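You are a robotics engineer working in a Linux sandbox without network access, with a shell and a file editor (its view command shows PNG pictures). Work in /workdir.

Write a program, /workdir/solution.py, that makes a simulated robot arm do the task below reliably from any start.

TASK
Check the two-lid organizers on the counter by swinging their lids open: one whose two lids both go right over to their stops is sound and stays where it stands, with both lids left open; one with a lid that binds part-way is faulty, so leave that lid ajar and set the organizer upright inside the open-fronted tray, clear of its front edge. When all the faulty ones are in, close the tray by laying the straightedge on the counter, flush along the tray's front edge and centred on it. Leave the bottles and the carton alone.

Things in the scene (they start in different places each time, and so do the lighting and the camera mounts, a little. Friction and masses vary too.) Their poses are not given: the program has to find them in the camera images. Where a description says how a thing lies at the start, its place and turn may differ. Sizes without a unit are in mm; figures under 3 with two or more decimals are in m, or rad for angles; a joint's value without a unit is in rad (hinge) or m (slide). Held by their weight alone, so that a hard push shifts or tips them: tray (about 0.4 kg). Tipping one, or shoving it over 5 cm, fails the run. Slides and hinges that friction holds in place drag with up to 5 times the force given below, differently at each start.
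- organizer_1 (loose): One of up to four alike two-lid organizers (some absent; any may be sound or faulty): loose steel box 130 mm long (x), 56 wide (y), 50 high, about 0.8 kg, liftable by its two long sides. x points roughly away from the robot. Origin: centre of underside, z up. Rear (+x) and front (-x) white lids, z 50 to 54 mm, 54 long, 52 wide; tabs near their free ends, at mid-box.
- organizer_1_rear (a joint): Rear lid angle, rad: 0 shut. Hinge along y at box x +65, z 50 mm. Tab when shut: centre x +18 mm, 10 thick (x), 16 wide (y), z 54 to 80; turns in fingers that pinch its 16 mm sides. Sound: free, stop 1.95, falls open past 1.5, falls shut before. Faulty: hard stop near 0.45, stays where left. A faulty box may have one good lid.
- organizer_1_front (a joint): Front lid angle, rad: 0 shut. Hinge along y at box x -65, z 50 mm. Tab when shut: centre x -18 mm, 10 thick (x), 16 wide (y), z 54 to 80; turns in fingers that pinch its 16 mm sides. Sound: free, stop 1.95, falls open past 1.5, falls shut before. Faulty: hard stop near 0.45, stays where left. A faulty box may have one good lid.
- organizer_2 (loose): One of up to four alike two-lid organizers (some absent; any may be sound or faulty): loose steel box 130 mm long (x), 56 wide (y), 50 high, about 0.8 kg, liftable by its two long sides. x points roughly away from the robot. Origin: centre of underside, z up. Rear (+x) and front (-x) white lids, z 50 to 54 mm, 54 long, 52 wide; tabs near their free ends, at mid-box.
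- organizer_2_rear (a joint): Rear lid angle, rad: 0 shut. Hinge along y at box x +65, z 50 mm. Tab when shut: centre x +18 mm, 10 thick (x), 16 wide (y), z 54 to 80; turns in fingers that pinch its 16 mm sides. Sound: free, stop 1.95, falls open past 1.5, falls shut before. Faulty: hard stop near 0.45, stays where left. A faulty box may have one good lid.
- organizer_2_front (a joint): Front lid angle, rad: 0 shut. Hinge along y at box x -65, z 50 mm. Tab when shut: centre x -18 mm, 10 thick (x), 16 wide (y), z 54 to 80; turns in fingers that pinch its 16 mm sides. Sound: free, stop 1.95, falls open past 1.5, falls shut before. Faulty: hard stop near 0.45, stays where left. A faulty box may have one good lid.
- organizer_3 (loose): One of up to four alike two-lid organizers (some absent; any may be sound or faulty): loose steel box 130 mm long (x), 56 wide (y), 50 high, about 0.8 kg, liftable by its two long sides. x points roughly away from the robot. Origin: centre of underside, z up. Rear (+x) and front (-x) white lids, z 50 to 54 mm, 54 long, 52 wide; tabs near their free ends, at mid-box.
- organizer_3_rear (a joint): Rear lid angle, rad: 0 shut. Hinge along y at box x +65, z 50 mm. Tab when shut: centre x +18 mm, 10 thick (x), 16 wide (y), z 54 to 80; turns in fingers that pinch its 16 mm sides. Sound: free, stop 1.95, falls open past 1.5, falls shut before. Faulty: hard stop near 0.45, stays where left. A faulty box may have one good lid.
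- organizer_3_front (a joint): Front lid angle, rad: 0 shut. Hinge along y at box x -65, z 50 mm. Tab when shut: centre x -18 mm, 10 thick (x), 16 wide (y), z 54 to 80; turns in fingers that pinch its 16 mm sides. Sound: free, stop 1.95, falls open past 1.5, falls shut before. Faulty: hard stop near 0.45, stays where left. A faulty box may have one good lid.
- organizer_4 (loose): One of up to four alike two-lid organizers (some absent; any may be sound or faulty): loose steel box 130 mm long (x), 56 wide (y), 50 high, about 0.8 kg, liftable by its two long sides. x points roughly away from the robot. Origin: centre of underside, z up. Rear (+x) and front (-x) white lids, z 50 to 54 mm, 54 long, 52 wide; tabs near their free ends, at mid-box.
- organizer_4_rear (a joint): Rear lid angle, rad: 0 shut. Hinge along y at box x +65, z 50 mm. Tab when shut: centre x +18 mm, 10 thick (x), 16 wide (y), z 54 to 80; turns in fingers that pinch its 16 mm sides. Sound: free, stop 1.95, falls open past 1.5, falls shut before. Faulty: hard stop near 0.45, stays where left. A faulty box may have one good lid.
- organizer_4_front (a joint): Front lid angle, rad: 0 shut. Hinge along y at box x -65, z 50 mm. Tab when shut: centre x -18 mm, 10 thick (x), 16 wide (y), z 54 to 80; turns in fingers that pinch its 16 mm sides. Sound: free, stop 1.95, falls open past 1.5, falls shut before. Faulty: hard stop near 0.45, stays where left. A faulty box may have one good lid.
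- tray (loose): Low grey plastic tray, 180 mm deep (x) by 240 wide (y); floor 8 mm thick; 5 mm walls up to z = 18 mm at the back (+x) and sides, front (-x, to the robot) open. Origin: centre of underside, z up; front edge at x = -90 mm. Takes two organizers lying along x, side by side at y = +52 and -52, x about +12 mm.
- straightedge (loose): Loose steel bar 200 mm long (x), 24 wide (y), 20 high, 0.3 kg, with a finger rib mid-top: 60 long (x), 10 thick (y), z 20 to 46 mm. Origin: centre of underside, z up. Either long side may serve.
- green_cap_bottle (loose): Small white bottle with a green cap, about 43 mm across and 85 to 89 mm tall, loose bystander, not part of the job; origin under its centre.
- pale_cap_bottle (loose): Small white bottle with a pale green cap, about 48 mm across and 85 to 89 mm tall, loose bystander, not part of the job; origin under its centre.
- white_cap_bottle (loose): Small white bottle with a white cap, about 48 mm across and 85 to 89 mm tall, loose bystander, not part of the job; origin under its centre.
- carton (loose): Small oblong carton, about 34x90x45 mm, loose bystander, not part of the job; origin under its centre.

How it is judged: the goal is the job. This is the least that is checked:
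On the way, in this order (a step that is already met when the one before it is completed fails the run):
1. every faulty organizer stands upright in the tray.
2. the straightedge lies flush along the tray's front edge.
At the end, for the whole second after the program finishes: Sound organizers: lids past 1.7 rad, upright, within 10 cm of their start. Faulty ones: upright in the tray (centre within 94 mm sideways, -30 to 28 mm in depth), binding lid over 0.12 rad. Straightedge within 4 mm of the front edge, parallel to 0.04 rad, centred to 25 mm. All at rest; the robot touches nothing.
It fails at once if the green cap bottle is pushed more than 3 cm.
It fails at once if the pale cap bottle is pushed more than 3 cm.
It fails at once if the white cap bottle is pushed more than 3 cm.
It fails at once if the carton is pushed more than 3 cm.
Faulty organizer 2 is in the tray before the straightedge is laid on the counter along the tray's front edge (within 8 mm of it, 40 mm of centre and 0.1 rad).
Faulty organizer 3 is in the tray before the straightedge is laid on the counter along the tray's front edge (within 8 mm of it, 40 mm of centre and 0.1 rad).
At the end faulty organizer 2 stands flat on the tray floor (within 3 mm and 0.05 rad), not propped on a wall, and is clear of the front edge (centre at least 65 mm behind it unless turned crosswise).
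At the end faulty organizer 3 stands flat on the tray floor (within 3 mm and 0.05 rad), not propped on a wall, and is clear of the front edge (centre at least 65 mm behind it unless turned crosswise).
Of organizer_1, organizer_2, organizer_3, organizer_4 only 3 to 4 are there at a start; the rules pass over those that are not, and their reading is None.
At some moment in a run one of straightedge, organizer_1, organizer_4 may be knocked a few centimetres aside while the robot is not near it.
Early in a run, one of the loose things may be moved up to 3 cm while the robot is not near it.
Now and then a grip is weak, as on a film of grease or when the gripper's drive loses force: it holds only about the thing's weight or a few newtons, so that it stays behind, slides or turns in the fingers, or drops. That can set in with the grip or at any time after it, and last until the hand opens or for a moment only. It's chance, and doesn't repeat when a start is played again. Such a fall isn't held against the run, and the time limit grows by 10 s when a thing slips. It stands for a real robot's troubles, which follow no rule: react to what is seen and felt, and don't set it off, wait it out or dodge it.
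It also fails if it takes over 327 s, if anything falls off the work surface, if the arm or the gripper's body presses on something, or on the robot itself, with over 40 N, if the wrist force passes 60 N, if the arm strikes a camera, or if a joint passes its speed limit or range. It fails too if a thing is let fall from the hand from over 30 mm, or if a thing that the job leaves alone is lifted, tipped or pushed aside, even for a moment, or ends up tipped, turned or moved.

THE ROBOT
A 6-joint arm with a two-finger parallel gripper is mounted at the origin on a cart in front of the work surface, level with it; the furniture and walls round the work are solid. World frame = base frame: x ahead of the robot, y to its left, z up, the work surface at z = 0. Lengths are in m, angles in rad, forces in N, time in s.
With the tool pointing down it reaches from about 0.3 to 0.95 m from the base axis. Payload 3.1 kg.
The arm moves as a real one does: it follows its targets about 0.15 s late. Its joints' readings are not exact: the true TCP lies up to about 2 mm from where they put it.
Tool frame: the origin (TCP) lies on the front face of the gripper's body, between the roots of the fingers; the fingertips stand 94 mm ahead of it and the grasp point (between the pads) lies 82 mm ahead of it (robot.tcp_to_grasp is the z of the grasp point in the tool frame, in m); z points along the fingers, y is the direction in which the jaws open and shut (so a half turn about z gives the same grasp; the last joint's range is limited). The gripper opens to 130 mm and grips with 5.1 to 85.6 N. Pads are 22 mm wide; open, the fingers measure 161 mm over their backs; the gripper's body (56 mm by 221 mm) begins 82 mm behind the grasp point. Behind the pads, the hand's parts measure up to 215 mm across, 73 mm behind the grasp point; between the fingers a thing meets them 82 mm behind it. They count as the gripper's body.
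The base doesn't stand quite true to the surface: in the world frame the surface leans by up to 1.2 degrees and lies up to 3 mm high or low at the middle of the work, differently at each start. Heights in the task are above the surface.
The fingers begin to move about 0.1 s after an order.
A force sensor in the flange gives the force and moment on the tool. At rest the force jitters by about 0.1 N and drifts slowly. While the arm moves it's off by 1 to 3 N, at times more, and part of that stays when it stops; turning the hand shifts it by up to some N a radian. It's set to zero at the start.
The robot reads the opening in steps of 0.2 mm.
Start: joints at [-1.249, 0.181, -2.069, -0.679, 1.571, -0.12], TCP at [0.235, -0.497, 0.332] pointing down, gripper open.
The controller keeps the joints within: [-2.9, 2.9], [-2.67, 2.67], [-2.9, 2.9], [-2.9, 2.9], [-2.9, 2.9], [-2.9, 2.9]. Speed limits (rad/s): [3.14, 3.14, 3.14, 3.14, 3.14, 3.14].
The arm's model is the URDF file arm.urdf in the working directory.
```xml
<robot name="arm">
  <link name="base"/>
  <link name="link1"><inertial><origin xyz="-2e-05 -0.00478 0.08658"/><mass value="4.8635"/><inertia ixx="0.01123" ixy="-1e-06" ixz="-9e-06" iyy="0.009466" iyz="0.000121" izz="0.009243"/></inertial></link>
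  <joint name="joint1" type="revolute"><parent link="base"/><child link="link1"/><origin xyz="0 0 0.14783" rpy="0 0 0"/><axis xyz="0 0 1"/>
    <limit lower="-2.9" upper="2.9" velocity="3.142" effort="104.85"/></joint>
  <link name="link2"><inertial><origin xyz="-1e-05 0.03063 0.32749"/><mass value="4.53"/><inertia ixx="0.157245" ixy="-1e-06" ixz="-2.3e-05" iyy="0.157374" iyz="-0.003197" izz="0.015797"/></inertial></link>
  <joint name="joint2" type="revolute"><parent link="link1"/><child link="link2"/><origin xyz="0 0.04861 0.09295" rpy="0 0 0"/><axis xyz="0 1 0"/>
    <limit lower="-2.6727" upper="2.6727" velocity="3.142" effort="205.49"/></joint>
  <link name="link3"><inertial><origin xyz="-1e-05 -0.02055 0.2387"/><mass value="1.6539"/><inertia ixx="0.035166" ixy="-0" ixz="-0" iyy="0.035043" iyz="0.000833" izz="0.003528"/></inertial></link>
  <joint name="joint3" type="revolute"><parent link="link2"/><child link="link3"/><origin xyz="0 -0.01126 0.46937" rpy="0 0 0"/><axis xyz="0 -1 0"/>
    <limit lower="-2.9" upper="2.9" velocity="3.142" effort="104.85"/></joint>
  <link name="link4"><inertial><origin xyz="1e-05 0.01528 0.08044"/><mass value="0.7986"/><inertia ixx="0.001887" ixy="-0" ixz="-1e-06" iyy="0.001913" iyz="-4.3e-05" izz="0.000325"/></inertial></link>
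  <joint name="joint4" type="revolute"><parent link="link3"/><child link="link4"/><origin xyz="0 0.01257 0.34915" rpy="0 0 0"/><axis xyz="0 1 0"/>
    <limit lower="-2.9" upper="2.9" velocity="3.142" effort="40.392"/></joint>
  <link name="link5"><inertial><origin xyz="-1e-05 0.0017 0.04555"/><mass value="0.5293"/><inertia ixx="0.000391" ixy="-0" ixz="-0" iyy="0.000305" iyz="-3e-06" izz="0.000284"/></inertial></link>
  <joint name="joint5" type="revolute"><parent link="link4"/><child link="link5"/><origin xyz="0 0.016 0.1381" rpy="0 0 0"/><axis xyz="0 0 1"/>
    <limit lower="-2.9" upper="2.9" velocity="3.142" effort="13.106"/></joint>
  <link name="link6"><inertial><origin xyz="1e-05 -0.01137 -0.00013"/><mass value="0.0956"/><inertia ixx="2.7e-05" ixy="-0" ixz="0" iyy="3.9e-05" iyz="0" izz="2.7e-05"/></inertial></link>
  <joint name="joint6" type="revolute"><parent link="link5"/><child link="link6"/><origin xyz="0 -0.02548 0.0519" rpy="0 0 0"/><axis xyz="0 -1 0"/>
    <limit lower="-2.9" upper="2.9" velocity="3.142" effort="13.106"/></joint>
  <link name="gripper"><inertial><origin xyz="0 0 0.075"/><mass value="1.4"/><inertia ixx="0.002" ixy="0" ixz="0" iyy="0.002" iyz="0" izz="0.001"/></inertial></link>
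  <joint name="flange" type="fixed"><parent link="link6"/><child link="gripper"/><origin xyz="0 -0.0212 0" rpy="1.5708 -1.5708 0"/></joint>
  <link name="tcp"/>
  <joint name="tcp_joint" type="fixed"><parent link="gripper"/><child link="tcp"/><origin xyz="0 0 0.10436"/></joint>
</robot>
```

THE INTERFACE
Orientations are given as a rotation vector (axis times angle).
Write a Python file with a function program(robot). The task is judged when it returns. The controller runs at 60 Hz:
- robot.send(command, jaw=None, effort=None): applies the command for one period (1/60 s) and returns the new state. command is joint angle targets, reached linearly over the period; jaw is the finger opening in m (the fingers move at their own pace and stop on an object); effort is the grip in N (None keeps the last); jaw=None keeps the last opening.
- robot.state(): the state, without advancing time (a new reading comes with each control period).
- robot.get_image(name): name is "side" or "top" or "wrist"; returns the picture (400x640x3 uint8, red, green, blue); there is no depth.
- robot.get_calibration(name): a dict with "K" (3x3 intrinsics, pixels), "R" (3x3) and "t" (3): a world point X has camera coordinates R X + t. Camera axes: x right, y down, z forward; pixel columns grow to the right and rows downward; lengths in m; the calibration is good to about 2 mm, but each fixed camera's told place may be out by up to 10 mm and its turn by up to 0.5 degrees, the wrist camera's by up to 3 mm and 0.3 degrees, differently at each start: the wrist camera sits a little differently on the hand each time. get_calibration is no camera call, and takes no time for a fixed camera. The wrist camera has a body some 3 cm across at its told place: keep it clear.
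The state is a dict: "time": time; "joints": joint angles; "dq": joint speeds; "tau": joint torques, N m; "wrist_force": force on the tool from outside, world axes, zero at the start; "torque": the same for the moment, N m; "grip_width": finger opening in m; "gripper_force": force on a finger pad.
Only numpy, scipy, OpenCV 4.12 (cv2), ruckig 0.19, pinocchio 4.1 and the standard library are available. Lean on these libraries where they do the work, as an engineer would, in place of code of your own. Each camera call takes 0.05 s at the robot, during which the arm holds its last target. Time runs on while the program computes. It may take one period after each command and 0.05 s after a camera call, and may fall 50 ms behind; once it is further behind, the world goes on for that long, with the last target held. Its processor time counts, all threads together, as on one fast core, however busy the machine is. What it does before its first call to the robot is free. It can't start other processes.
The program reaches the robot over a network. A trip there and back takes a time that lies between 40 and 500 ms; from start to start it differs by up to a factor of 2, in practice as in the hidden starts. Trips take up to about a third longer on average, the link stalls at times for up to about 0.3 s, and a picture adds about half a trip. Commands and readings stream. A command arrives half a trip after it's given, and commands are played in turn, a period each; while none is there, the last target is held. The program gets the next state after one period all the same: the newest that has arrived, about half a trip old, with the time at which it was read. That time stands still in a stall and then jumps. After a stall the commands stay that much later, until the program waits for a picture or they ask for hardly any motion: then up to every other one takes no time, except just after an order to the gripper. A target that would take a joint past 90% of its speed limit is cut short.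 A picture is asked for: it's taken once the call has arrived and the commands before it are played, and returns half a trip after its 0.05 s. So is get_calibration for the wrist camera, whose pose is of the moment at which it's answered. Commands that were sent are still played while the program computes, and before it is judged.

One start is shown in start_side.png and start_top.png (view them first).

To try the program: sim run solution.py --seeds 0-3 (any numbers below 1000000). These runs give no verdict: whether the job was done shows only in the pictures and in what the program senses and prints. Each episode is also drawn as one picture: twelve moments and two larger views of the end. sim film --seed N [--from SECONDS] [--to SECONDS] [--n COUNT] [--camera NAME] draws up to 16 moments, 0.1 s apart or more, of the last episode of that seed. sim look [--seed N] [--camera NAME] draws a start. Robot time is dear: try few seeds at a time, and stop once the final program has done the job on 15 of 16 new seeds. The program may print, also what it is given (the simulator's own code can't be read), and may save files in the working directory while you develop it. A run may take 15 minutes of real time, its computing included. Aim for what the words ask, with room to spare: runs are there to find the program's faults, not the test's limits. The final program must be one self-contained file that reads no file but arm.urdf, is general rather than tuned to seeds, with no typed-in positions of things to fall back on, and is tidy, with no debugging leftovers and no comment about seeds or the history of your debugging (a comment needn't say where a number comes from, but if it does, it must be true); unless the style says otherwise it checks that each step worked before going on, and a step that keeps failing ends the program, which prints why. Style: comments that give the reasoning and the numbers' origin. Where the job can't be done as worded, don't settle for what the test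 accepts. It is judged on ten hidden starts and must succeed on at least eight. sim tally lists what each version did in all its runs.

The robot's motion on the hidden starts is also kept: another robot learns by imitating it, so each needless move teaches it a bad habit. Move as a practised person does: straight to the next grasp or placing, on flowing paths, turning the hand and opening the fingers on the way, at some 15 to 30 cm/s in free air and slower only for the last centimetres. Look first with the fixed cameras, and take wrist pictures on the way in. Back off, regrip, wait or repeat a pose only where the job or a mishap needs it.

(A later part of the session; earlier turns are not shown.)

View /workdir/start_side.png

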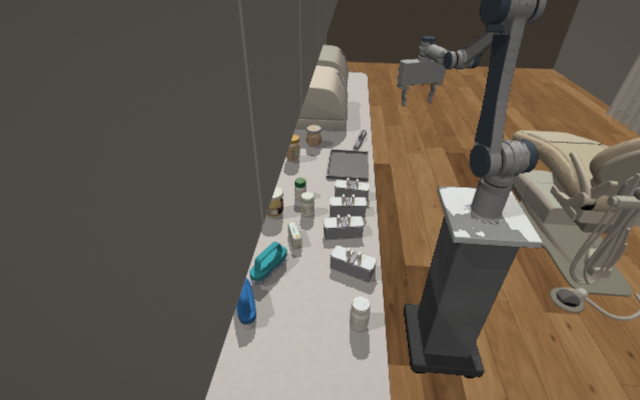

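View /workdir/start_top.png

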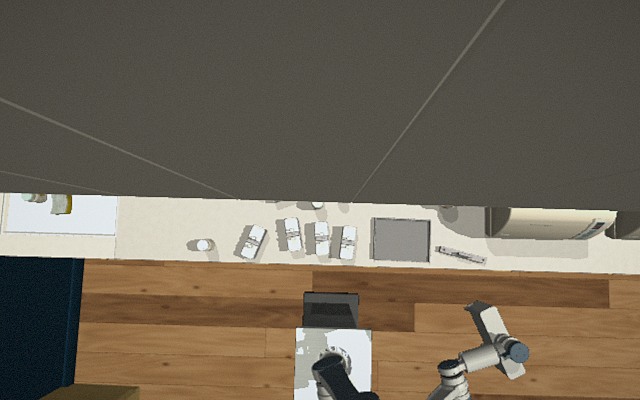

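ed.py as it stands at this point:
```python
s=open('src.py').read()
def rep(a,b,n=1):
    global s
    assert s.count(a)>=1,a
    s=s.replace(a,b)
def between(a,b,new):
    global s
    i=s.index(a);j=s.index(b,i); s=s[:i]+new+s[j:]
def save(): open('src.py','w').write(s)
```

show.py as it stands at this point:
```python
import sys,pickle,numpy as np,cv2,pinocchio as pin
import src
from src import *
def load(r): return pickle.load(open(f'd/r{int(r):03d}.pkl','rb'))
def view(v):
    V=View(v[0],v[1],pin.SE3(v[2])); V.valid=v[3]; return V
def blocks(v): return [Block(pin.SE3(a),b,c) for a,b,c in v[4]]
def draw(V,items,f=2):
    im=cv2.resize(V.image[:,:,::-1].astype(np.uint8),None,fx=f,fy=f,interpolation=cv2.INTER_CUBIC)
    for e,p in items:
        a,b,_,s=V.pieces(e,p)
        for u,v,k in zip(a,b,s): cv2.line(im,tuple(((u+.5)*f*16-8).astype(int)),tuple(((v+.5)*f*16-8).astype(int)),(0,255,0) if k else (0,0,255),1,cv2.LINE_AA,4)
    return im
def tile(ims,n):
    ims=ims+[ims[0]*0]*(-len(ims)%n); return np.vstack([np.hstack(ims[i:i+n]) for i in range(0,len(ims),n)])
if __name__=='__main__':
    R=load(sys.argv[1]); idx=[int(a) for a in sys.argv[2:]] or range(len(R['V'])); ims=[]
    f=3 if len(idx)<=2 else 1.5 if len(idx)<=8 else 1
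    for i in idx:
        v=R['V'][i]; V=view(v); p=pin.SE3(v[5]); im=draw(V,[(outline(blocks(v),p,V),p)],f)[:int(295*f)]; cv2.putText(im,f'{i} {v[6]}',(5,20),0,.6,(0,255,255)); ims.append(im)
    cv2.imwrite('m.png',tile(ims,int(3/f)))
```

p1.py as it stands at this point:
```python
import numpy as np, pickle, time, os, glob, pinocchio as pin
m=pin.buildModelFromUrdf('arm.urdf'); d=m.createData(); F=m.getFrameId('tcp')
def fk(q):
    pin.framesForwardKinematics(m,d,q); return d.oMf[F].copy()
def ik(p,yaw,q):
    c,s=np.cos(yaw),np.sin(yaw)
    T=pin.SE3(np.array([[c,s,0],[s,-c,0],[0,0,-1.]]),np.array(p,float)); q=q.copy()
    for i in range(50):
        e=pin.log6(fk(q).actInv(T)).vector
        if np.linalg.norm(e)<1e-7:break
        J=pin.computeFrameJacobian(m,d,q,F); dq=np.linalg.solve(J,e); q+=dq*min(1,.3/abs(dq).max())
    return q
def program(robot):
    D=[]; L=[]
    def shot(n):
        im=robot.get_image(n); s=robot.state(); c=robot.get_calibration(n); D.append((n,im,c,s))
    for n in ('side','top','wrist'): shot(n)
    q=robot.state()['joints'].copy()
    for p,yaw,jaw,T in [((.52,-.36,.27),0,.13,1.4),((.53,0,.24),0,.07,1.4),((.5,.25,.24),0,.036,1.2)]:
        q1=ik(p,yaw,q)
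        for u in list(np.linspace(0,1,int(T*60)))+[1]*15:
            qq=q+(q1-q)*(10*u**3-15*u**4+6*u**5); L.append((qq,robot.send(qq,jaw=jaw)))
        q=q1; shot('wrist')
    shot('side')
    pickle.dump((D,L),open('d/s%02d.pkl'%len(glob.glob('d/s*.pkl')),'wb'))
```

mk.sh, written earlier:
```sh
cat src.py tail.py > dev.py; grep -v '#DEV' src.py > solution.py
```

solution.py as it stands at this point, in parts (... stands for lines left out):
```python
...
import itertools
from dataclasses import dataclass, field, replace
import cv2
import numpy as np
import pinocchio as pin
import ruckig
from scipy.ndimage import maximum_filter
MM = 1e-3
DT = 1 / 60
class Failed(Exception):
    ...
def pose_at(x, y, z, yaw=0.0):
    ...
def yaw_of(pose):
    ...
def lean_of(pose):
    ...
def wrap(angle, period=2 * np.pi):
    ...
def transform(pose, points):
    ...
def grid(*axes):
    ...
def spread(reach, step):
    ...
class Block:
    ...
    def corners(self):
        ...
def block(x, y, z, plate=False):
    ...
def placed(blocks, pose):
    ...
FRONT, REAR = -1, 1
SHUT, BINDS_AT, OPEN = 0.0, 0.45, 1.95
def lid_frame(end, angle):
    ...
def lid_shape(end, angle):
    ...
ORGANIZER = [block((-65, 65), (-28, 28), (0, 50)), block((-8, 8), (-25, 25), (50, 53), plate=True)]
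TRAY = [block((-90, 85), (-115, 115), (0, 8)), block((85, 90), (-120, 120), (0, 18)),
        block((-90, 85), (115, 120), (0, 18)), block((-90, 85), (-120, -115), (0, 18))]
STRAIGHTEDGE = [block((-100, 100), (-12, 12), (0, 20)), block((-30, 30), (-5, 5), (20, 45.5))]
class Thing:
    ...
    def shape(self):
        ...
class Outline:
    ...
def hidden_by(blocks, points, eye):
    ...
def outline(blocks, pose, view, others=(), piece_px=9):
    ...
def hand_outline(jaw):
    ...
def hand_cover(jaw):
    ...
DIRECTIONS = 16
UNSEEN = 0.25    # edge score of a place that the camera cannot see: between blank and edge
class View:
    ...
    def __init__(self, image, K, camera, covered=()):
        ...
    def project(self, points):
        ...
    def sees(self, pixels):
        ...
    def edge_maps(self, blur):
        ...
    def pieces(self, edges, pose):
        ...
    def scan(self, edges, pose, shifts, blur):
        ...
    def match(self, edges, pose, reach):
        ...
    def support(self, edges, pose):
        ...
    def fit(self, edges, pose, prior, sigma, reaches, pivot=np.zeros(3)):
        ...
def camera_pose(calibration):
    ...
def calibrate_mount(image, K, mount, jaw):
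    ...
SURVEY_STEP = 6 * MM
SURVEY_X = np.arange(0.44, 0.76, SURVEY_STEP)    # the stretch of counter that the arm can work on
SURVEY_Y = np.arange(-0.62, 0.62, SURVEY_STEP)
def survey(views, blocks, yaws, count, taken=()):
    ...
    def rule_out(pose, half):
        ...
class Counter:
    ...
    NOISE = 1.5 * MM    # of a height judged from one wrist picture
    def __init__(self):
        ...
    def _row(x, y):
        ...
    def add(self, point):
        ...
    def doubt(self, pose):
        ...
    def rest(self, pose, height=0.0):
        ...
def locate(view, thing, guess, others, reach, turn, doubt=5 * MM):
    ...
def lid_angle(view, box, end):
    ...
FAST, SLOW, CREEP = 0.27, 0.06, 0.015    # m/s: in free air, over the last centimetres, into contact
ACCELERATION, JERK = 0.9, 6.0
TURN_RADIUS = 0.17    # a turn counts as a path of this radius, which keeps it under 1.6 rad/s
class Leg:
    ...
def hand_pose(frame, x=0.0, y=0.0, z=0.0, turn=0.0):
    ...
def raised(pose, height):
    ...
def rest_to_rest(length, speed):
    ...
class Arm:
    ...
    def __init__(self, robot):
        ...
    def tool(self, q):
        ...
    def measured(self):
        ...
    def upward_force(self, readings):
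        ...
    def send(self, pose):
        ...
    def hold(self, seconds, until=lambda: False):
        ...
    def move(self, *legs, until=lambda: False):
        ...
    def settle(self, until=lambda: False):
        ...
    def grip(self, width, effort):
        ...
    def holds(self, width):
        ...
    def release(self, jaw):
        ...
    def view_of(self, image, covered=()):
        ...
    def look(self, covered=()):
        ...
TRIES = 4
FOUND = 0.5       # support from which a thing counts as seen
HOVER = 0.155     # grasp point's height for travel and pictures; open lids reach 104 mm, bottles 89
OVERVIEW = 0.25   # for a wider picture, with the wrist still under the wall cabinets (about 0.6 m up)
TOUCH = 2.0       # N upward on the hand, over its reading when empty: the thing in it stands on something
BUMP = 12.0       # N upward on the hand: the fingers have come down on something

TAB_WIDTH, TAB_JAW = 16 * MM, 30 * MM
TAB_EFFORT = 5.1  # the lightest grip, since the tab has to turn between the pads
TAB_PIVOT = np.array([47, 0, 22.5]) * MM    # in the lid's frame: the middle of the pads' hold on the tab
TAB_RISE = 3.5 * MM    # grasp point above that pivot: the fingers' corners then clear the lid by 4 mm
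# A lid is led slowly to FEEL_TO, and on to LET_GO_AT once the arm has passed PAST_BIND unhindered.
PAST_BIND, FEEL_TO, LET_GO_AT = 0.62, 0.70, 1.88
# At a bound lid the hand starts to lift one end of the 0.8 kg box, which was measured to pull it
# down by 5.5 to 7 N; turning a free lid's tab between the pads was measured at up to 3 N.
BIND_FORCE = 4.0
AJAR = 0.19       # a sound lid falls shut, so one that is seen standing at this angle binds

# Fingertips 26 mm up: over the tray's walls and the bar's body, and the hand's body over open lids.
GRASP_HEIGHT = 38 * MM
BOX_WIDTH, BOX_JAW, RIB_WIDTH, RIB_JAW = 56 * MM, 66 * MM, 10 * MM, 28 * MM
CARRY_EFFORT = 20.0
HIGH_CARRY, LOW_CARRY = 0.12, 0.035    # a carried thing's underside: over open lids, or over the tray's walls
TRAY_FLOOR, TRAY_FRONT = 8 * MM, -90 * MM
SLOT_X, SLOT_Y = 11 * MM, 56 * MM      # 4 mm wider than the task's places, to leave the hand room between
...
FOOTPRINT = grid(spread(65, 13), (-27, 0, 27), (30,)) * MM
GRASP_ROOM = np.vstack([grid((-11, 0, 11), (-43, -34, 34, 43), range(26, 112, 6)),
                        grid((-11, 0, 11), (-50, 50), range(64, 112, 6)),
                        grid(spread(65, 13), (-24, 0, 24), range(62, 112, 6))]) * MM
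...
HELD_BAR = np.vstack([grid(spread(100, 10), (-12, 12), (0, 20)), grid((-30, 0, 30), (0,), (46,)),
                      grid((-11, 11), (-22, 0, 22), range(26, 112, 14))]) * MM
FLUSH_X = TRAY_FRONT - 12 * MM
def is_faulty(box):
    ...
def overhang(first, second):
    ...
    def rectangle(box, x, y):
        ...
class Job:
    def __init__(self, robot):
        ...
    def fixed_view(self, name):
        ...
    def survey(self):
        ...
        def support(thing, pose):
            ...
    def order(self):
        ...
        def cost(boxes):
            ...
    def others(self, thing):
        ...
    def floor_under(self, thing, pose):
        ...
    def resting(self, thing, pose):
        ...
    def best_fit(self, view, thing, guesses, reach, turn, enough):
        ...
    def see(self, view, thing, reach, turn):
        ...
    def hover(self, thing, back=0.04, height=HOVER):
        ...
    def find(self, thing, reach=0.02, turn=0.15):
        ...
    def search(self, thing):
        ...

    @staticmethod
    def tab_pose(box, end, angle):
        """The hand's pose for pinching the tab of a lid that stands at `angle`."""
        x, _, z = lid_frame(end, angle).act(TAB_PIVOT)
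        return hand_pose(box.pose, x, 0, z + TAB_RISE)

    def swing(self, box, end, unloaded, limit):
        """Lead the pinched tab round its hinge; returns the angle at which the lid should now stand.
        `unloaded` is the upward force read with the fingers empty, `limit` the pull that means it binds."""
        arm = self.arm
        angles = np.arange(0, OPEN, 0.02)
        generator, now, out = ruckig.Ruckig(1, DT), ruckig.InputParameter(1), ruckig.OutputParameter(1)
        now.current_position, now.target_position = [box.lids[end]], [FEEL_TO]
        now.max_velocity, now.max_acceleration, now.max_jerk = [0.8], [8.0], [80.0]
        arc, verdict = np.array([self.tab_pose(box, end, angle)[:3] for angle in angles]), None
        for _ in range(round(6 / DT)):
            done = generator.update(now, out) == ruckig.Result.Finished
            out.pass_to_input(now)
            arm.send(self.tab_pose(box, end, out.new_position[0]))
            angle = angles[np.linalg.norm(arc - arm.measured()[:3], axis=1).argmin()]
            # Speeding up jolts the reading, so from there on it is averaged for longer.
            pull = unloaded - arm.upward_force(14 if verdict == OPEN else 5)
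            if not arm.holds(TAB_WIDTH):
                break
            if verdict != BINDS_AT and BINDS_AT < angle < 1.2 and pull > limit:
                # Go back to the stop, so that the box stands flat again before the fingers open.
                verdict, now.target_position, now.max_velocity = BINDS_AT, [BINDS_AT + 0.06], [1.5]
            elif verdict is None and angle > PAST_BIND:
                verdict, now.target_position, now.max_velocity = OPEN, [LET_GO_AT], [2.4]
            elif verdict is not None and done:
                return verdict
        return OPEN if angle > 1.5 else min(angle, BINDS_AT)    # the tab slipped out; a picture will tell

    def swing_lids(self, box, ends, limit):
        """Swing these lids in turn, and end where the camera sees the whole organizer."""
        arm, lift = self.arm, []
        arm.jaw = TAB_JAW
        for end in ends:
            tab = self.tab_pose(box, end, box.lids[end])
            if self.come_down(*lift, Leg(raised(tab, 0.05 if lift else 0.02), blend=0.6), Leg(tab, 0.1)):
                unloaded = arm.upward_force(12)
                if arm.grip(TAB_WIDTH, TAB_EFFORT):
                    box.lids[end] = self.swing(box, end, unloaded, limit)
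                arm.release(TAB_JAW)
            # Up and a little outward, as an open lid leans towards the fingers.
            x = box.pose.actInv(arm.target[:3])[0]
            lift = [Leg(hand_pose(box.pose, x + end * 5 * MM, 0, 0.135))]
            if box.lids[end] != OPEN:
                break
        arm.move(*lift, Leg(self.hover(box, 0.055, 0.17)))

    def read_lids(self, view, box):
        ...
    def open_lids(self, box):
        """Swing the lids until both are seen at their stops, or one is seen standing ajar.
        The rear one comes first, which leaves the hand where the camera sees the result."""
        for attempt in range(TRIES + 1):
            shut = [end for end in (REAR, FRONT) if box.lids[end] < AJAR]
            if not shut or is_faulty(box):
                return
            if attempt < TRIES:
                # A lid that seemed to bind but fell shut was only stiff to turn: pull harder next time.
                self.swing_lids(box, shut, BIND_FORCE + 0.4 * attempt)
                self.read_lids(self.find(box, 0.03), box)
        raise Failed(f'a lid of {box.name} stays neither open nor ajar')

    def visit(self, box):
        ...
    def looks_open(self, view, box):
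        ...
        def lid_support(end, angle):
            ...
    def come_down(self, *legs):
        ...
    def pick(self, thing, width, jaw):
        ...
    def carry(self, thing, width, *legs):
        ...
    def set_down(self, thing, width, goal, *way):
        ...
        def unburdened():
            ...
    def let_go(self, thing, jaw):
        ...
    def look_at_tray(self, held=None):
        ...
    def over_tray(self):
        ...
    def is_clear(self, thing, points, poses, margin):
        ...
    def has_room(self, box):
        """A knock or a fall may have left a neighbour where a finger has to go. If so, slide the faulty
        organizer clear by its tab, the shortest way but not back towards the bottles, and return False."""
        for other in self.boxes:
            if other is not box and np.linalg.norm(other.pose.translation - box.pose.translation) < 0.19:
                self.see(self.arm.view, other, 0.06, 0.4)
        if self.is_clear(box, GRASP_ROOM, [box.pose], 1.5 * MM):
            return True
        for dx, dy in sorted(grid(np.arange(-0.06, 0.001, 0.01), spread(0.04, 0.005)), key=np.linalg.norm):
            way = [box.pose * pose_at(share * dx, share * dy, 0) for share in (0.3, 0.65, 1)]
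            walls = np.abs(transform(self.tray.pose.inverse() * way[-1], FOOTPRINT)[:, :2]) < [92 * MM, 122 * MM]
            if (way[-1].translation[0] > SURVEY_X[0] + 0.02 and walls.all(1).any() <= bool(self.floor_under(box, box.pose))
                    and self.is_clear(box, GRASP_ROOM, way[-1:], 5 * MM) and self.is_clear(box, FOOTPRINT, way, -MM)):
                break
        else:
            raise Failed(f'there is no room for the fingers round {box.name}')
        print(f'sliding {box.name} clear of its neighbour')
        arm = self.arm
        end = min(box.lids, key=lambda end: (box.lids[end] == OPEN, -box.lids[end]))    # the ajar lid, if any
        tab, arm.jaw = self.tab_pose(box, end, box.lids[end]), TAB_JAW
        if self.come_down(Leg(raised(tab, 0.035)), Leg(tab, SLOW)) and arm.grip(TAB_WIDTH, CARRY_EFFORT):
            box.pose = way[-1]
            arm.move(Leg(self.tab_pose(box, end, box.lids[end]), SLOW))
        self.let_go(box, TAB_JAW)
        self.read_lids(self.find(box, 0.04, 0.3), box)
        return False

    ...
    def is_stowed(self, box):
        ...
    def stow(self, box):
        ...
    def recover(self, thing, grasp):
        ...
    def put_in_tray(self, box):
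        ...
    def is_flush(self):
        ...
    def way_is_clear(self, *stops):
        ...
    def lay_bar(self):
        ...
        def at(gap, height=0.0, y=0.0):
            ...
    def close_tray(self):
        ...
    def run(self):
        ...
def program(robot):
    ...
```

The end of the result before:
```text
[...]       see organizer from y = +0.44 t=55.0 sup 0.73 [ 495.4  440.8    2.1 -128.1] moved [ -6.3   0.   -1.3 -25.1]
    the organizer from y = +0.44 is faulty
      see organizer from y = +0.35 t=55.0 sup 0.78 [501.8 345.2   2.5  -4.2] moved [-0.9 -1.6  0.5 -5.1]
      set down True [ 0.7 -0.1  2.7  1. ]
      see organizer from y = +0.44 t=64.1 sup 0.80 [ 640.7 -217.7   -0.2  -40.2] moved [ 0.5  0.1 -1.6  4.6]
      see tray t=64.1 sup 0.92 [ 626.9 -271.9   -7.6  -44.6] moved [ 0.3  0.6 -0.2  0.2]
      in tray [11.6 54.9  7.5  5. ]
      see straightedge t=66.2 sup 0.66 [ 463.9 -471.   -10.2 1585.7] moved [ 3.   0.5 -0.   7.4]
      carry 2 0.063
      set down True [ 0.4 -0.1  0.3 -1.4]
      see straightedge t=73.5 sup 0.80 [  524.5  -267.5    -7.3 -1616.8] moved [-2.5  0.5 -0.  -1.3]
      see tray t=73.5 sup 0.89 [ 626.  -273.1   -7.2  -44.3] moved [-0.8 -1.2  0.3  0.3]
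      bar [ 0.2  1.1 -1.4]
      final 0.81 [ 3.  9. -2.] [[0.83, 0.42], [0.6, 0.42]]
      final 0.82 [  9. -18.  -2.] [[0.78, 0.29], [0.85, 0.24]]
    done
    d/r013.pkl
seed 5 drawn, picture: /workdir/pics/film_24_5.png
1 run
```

```bash
cd /workdir; python3 - <<'E'
from ed import *
rep("""arm.grip(TAB_WIDTH, CARRY_EFFORT):
            box.pose = way[-1]
            arm.move(Leg(self.tab_pose(box, end, box.lids[end]), SLOW))
""","""arm.grip(TAB_WIDTH, 2 * CARRY_EFFORT):
            # The box was seen to rock by up to 7 mm before it slid, so the hand goes that much farther.
            shift = way[-1].translation - box.pose.translation
            arm.move(Leg(tab + np.append(shift * (1 + 7 * MM / np.linalg.norm(shift)), 0), SLOW))
            arm.hold(0.15)
            box.pose = way[-1]
""")
rep("np.arange(-0.06, 0.001, 0.01)","np.arange(-6, 1) * 0.01")
rep("PAST_BIND, FEEL_TO, LET_GO_AT = 0.62, 0.70, 1.88","PAST_BIND, FEEL_TO, LET_GO_AT = 0.64, 0.72, 1.88")
between("# At a bound lid the hand","AJAR = ",'''# At a bound lid the hand starts to lift one end of the 0.8 kg box. That was measured to pull it down
# by 5 to 8 N, against up to 2 N for a free lid led slowly and 4 N while speeding up.
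BIND_FORCE, BIND_FORCE_FAST = 3.5, 5.0
''')
rep("""            # Speeding up jolts the reading, so from there on it is averaged for longer.
            pull = unloaded - arm.upward_force(14 if verdict == OPEN else 5)
""","""            limit, readings = (BIND_FORCE_FAST, 14) if verdict == OPEN else (BIND_FORCE, 5)
            pull = unloaded - arm.upward_force(readings)
""")
rep("pull > limit:","pull > limit + extra:")
rep("def swing(self, box, end, unloaded, limit)","def swing(self, box, end, unloaded, extra)")
rep("`limit` the pull that means it binds.","`extra` more pull to put up with.")
rep("def swing_lids(self, box, ends, limit)","def swing_lids(self, box, ends, extra)")
rep("self.swing(box, end, unloaded, limit)","self.swing(box, end, unloaded, extra)")
rep("BIND_FORCE + 0.4 * attempt","0.5 * attempt")
rep("""                verdict, now.target_position, now.max_velocity = OPEN, [LET_GO_AT], [2.4]
""","""                verdict, now.target_position, now.max_velocity = OPEN, [LET_GO_AT], [2.2]
""")
rep("[0.8], [8.0], [80.0]","[0.8], [6.0], [50.0]")
save()
E
sh mk.sh
sed 's/^INJ=\[\]/INJ=[(0.044,1.7),(0.0,1.5)]/' dev.py > inj.py; sim run inj.py --seeds 11-13 > o.txt; grep -v '^ *lid [-1]' o.txt | grep -v 'swing\|survey'
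```

```text
seed 11: ran (32.43 s, 4.39 s of it while the program computed)
  peaks (forces smoothed over 0.04 s; joint_speed as a share of its limit): {'wrist_N': 9.95, 'joint_speed': 0.25}
  printed:
    bar [ 0.471 -0.476 -0.008  1.779] [ 0.476 -0.482  0.     1.8  ]
      see organizer from y = +0.03 t=5.5 sup 0.73 [608.8  29.9  -4.9 182.1] moved [  0.8  -4.1  -4.9 -57.9]
      see organizer from y = +0.03 t=15.6 sup 0.74 [608.6  29.6  -5.1 182.1] moved [-0.  -0.2 -1.1  0.2]
      lids {-1: 1.95, 1: 1.95}
    the organizer from y = +0.03 is sound
      see organizer from y = +0.15 t=17.2 sup 0.72 [629.9 143.2  -6.1  45.6] moved [ -2.1  -4.8  -1.9 -74.4]
      see organizer from y = +0.15 t=22.1 sup 0.69 [632.2 137.3  -8.   32.5] moved [  2.4  -5.4  -2.6 -11.2]
      lids {-1: 0.0, 1: 0.3999999999999999}
    the organizer from y = +0.15 is faulty
      see organizer from y = +0.03 t=22.1 sup 0.78 [608.2  24.6  -4.8 181.8] moved [-0.2 -5.2 -0.3 -0.5]
      LOST [ 0.613 -0.14   0.16  -0.075]
    the organizer from y = +0.15 slipped from the fingers
       try (0.0, 0.0) 0.005 0.33 [ 632. -107.    4.  -51.] 0.01
       try (0.0, 0.3999999999999999) 0.007 0.37 [ 638. -114.   13.  -63.] 0.15
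       try (0.0, 0.3999999999999999) 0.032 0.35 [654. -31.  31. 136.] 0.04
       try (0.0, 0.3999999999999999) 0.057 0.35 [658. -44.  61.  49.] 0.08
       try (0.0, 0.0) 0.007 0.43 [641. -88.  10. -92.] 0.41
       try (0.0, 0.0) 0.032 0.38 [623. -88.  28. -90.] 0.35
       try (0.0, 0.0) 0.057 0.36 [643. -85.  75. -91.] 0.42
    Traceback (most recent call last):
      File "/workdir/inj.py", line 1134, in program
        try: _program(w)
             ~~~~~~~~^^^
      File "/workdir/inj.py", line 1108, in program
        Job(robot).run()
        ~~~~~~~~~~~~~~^^
      File "/workdir/inj.py", line 1091, in run
        self.put_in_tray(box)
        ~~~~~~~~~~~~~~~~^^^^^
      File "/workdir/inj.py", line 1015, in put_in_tray
        view = self.stow(box)
      File "/workdir/inj.py", line 991, in stow
        return self.recover(box, grasp)
               ~~~~~~~~~~~~^^^^^^^^^^^^
      File "/workdir/inj.py", line 1009, in recover
        return self.search(thing)
               ~~~~~~~~~~~^^^^^^^
      File "/workdir/inj.py", line 763, in search
        if not self.see(view, thing, 0.015, 0.1):
               ~~~~~~~~^^^^^^^^^^^^^^^^^^^^^^^^^
      File "/workdir/inj.py", line 711, in see
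        support, pose, lids = self.best_fit(view, thing, [guess], reach, turn, 0.6)
                              ~~~~~~~~~~~~~^^^^^^^^^^^^^^^^^^^^^^^^^^^^^^^^^^^^^^^^
      File "/workdir/inj.py", line 702, in best_fit
        fits.append((*locate(view, trial, guess, self.others(thing), reach, turn, doubt), trial.lids))
                      ~~~~~~^^^^^^^^^^^^^^^^^^^^^^^^^^^^^^^^^^^^^^^^^^^^^^^^^^^^^^^^^^^^
      File "/workdir/inj.py", line 412, in locate
        reaches = (5, 4, 3) * thing.propped + (2.5, 2, 1.4, 1, 1, 1)
                  ~~~~~~~~~~^~~~~~~~~~~~~~~
    TypeError: can't multiply sequence by non-int of type 'numpy.bool'
    d/r016.pkl
seed 12: ran (30.42 s, 2.23 s of it while the program computed)
  peaks (forces smoothed over 0.04 s; joint_speed as a share of its limit): {'wrist_N': 10.22, 'joint_speed': 0.27}
  printed:
    bar [ 0.544 -0.452 -0.002  1.064] [ 0.548 -0.449  0.     1.08 ]
      see organizer from y = +0.03 t=5.0 sup 0.83 [631.3  25.6  -1.1 121.7] moved [-3.7 -5.4 -1.1  1.7]
      see organizer from y = +0.03 t=14.8 sup 0.78 [628.8  25.9  -1.7 130.9] moved [-2.3  0.2 -0.8  9.2]
      lids {-1: 1.95, 1: 1.95}
    the organizer from y = +0.03 is sound
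      see organizer from y = +0.28 t=16.8 sup 0.76 [ 590.5  264.9   -3.6 -228. ] moved [  0.5 -12.1  -2.6  12. ]
      see organizer from y = +0.28 t=21.6 sup 0.76 [ 591.1  261.9   -5.4 -223.6] moved [ 0.7 -2.7 -2.3  4.7]
      lids {-1: 0.0, 1: 0.42499999999999993}
    the organizer from y = +0.28 is faulty
      see organizer from y = +0.40 t=21.6 sup 0.79 [ 560.9  390.2   -8.8 -108.1] moved [-2.1 -9.8 -4.6 11.9]
      LOST [ 0.593 -0.018  0.164 -0.084]
    the organizer from y = +0.28 slipped from the fingers
       try (0.0, 0.0) -0.001 0.35 [596.  96.  -1. -63.] 0.01
       try (0.0, 0.42499999999999993) 0.009 0.81 [595. 102.  -5.  36.] 0.02
    Traceback (most recent call last):
      File "/workdir/inj.py", line 1134, in program
        try: _program(w)
             ~~~~~~~~^^^
      File "/workdir/inj.py", line 1108, in program
        Job(robot).run()
        ~~~~~~~~~~~~~~^^
      File "/workdir/inj.py", line 1091, in run
        self.put_in_tray(box)
        ~~~~~~~~~~~~~~~~^^^^^
      File "/workdir/inj.py", line 1015, in put_in_tray
        view = self.stow(box)
      File "/workdir/inj.py", line 991, in stow
        return self.recover(box, grasp)
               ~~~~~~~~~~~~^^^^^^^^^^^^
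      File "/workdir/inj.py", line 1009, in recover
        return self.search(thing)
               ~~~~~~~~~~~^^^^^^^
      File "/workdir/inj.py", line 763, in search
        if not self.see(view, thing, 0.015, 0.1):
               ~~~~~~~~^^^^^^^^^^^^^^^^^^^^^^^^^
      File "/workdir/inj.py", line 711, in see
        support, pose, lids = self.best_fit(view, thing, [guess], reach, turn, 0.6)
                              ~~~~~~~~~~~~~^^^^^^^^^^^^^^^^^^^^^^^^^^^^^^^^^^^^^^^^
      File "/workdir/inj.py", line 702, in best_fit
        fits.append((*locate(view, trial, guess, self.others(thing), reach, turn, doubt), trial.lids))
                      ~~~~~~^^^^^^^^^^^^^^^^^^^^^^^^^^^^^^^^^^^^^^^^^^^^^^^^^^^^^^^^^^^^
      File "/workdir/inj.py", line 412, in locate
        reaches = (5, 4, 3) * thing.propped + (2.5, 2, 1.4, 1, 1, 1)
                  ~~~~~~~~~~^~~~~~~~~~~~~~~
    TypeError: can't multiply sequence by non-int of type 'numpy.bool'
    d/r015.pkl
seed 13: ran (28.91 s, 6.66 s of it while the program computed)
  peaks (forces smoothed over 0.04 s; joint_speed as a share of its limit): {'wrist_N': 10.71, 'joint_speed': 0.26}
  printed:
    bar [ 0.526 -0.479 -0.005 -0.028] [ 0.53  -0.476  0.     0.   ]
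      see organizer from y = +0.14 t=5.6 sup 0.79 [502.5 138.9  -2.  472.1] moved [-3.5 -3.1 -2.  -7.9]
      see organizer from y = +0.14 t=15.3 sup 0.65 [499.4 135.1  -1.4 474.2] moved [-3.1 -3.5  0.3  2.4]
      lids {-1: 0.3749999999999999, 1: 1.95}
    the organizer from y = +0.14 is faulty
      see organizer from y = +0.28 t=15.3 sup 0.52 [579.  276.   -4.  221.7] moved [ -5.   -4.   -2.1 -18.3]
      see organizer from y = +0.05 t=15.3 sup 0.67 [ 627.3   49.3    0.8 -549.8] moved [ -4.7  -2.7   2.5 -69.8]
      LOST [ 0.55  -0.124  0.164  0.126]
    the organizer from y = +0.14 slipped from the fingers
       try (0.3749999999999999, 0.0) 0.01 0.38 [524. -32.  10. 230.] 0.01
       try (0.3749999999999999, 0.45) 0.01 0.29 [535. -34.  10. 246.] 0.01
       try (0.0, 1.95) 0.01 0.62 [526. -30.   6. 251.] 0.01
       try (0.0, 0.0) 0.01 0.49 [527. -29.   4. 251.] 0.01
       try (0.0, 0.45) 0.01 0.37 [527. -33.  10. 200.] 0.01
       try (0.3749999999999999, 1.95) 0.012 0.68 [526. -28.  -4. 258.] 0.01
       try (0.3749999999999999, 1.95) 0.037 0.46 [527. -30.  16. 245.] 0.09
       try (0.3749999999999999, 1.95) 0.062 0.35 [575. -22.  56. 268.] 0.09
       try (0.3749999999999999, 0.0) 0.012 0.56 [528. -27.  -3. 251.] 0.05
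       try (0.3749999999999999, 0.0) 0.037 0.44 [518. -30.  -3. 276.] 0.19
       try (0.3749999999999999, 0.0) 0.062 0.18 [ 434. -205.   63.  -76.] 0.29
       try (0.3749999999999999, 0.45) 0.012 0.56 [518. -29.  -7. 276.] 0.18
       try (0.3749999999999999, 0.45) 0.037 0.42 [529. -29.  14. 262.] 0.09
       try (0.3749999999999999, 0.45) 0.062 0.33 [ 447. -107.   60. -365.] 0.11
       try (0.0, 1.95) 0.012 0.71 [525. -28.  -2. 253.] 0.01
    Traceback (most recent call last):
      File "/workdir/inj.py", line 1134, in program
        try: _program(w)
             ~~~~~~~~^^^
      File "/workdir/inj.py", line 1108, in program
        Job(robot).run()
        ~~~~~~~~~~~~~~^^
      File "/workdir/inj.py", line 1091, in run
        self.put_in_tray(box)
        ~~~~~~~~~~~~~~~~^^^^^
      File "/workdir/inj.py", line 1015, in put_in_tray
        view = self.stow(box)
      File "/workdir/inj.py", line 991, in stow
        return self.recover(box, grasp)
               ~~~~~~~~~~~~^^^^^^^^^^^^
      File "/workdir/inj.py", line 1009, in recover
        return self.search(thing)
               ~~~~~~~~~~~^^^^^^^
      File "/workdir/inj.py", line 763, in search
        if not self.see(view, thing, 0.015, 0.1):
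               ~~~~~~~~^^^^^^^^^^^^^^^^^^^^^^^^^
      File "/workdir/inj.py", line 711, in see
        support, pose, lids = self.best_fit(view, thing, [guess], reach, turn, 0.6)
                              ~~~~~~~~~~~~~^^^^^^^^^^^^^^^^^^^^^^^^^^^^^^^^^^^^^^^^
      File "/workdir/inj.py", line 702, in best_fit
        fits.append((*locate(view, trial, guess, self.others(thing), reach, turn, doubt), trial.lids))
                      ~~~~~~^^^^^^^^^^^^^^^^^^^^^^^^^^^^^^^^^^^^^^^^^^^^^^^^^^^^^^^^^^^^
      File "/workdir/inj.py", line 412, in locate
        reaches = (5, 4, 3) * thing.propped + (2.5, 2, 1.4, 1, 1, 1)
                  ~~~~~~~~~~^~~~~~~~~~~~~~~
    TypeError: can't multiply sequence by non-int of type 'numpy.bool'
    d/r014.pkl
seed 11 drawn, picture: /workdir/pics/film_27_11.png
seed 12 drawn, picture: /workdir/pics/film_27_12.png
seed 13 drawn, picture: /workdir/pics/film_27_13.png
3 run
```

```bash
cd /workdir; python3 - <<'E'
from show import *
from p1 import fk
ims=[]
for r in (14,15,16):
    R=load(r); W=[i for i in R['I'] if i[0]=='wrist']
    ims+=[cv2.resize(w[1][:295,:,::-1],None,fx=1.5,fy=1.5) for w in W[-2:]]
    L=R['L']; k=[i for i,l in enumerate(L) if l[1] and abs(l[1]-.064)<1e-6][0]
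    k2=[i for i in range(k,len(L)) if L[i][3]['grip_width']>.0575][0];k3=[i for i in range(k2,len(L)) if L[i][3]['grip_width']<.052][0]
    print(r,fk(L[k2][3]['joints']).translation,fk(L[k3][3]['joints']).translation)
cv2.imwrite('m.png',tile(ims,2))
E
wc -l solution.py
```

View /workdir/m.png

```text
14 [ 0.52659267 -0.00900522  0.24546025] [ 0.54404474 -0.0930357   0.24607222]
15 [0.59170908 0.10393088 0.24452999] [0.59283925 0.01838501 0.24573741]
16 [ 0.62175453 -0.02294884  0.23999279] [ 0.61518049 -0.10377473  0.24148712]
1089 solution.py
```

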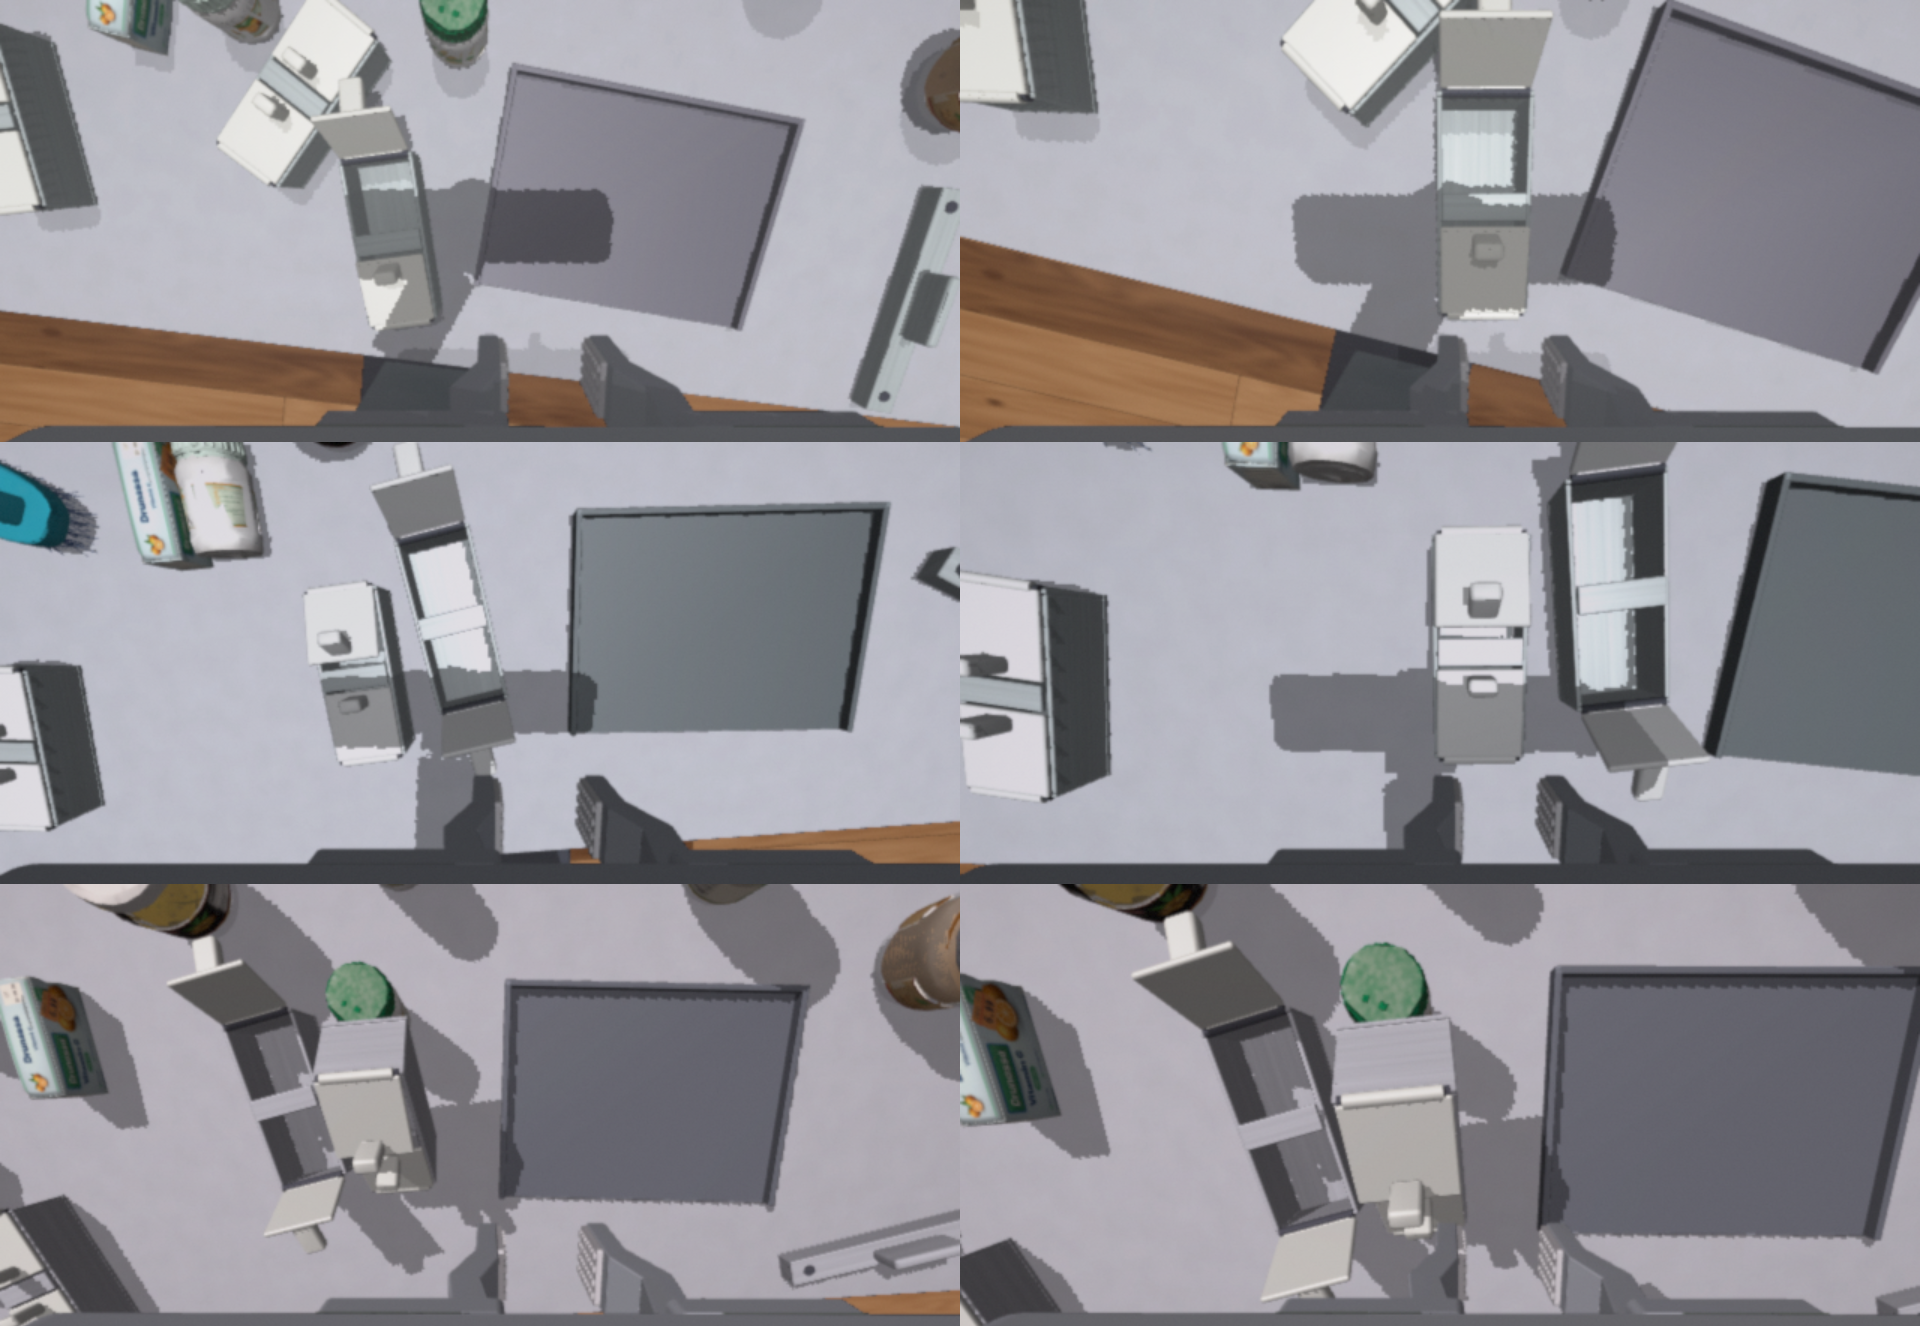

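```bash
cd /workdir; python3 show.py 15 0 1 2 3; sim film --seed 12 --from 5 --to 26 --n 16 --camera wrist
```

View /workdir/m.png

```text
picture: /workdir/pics/part_2_12.png
```

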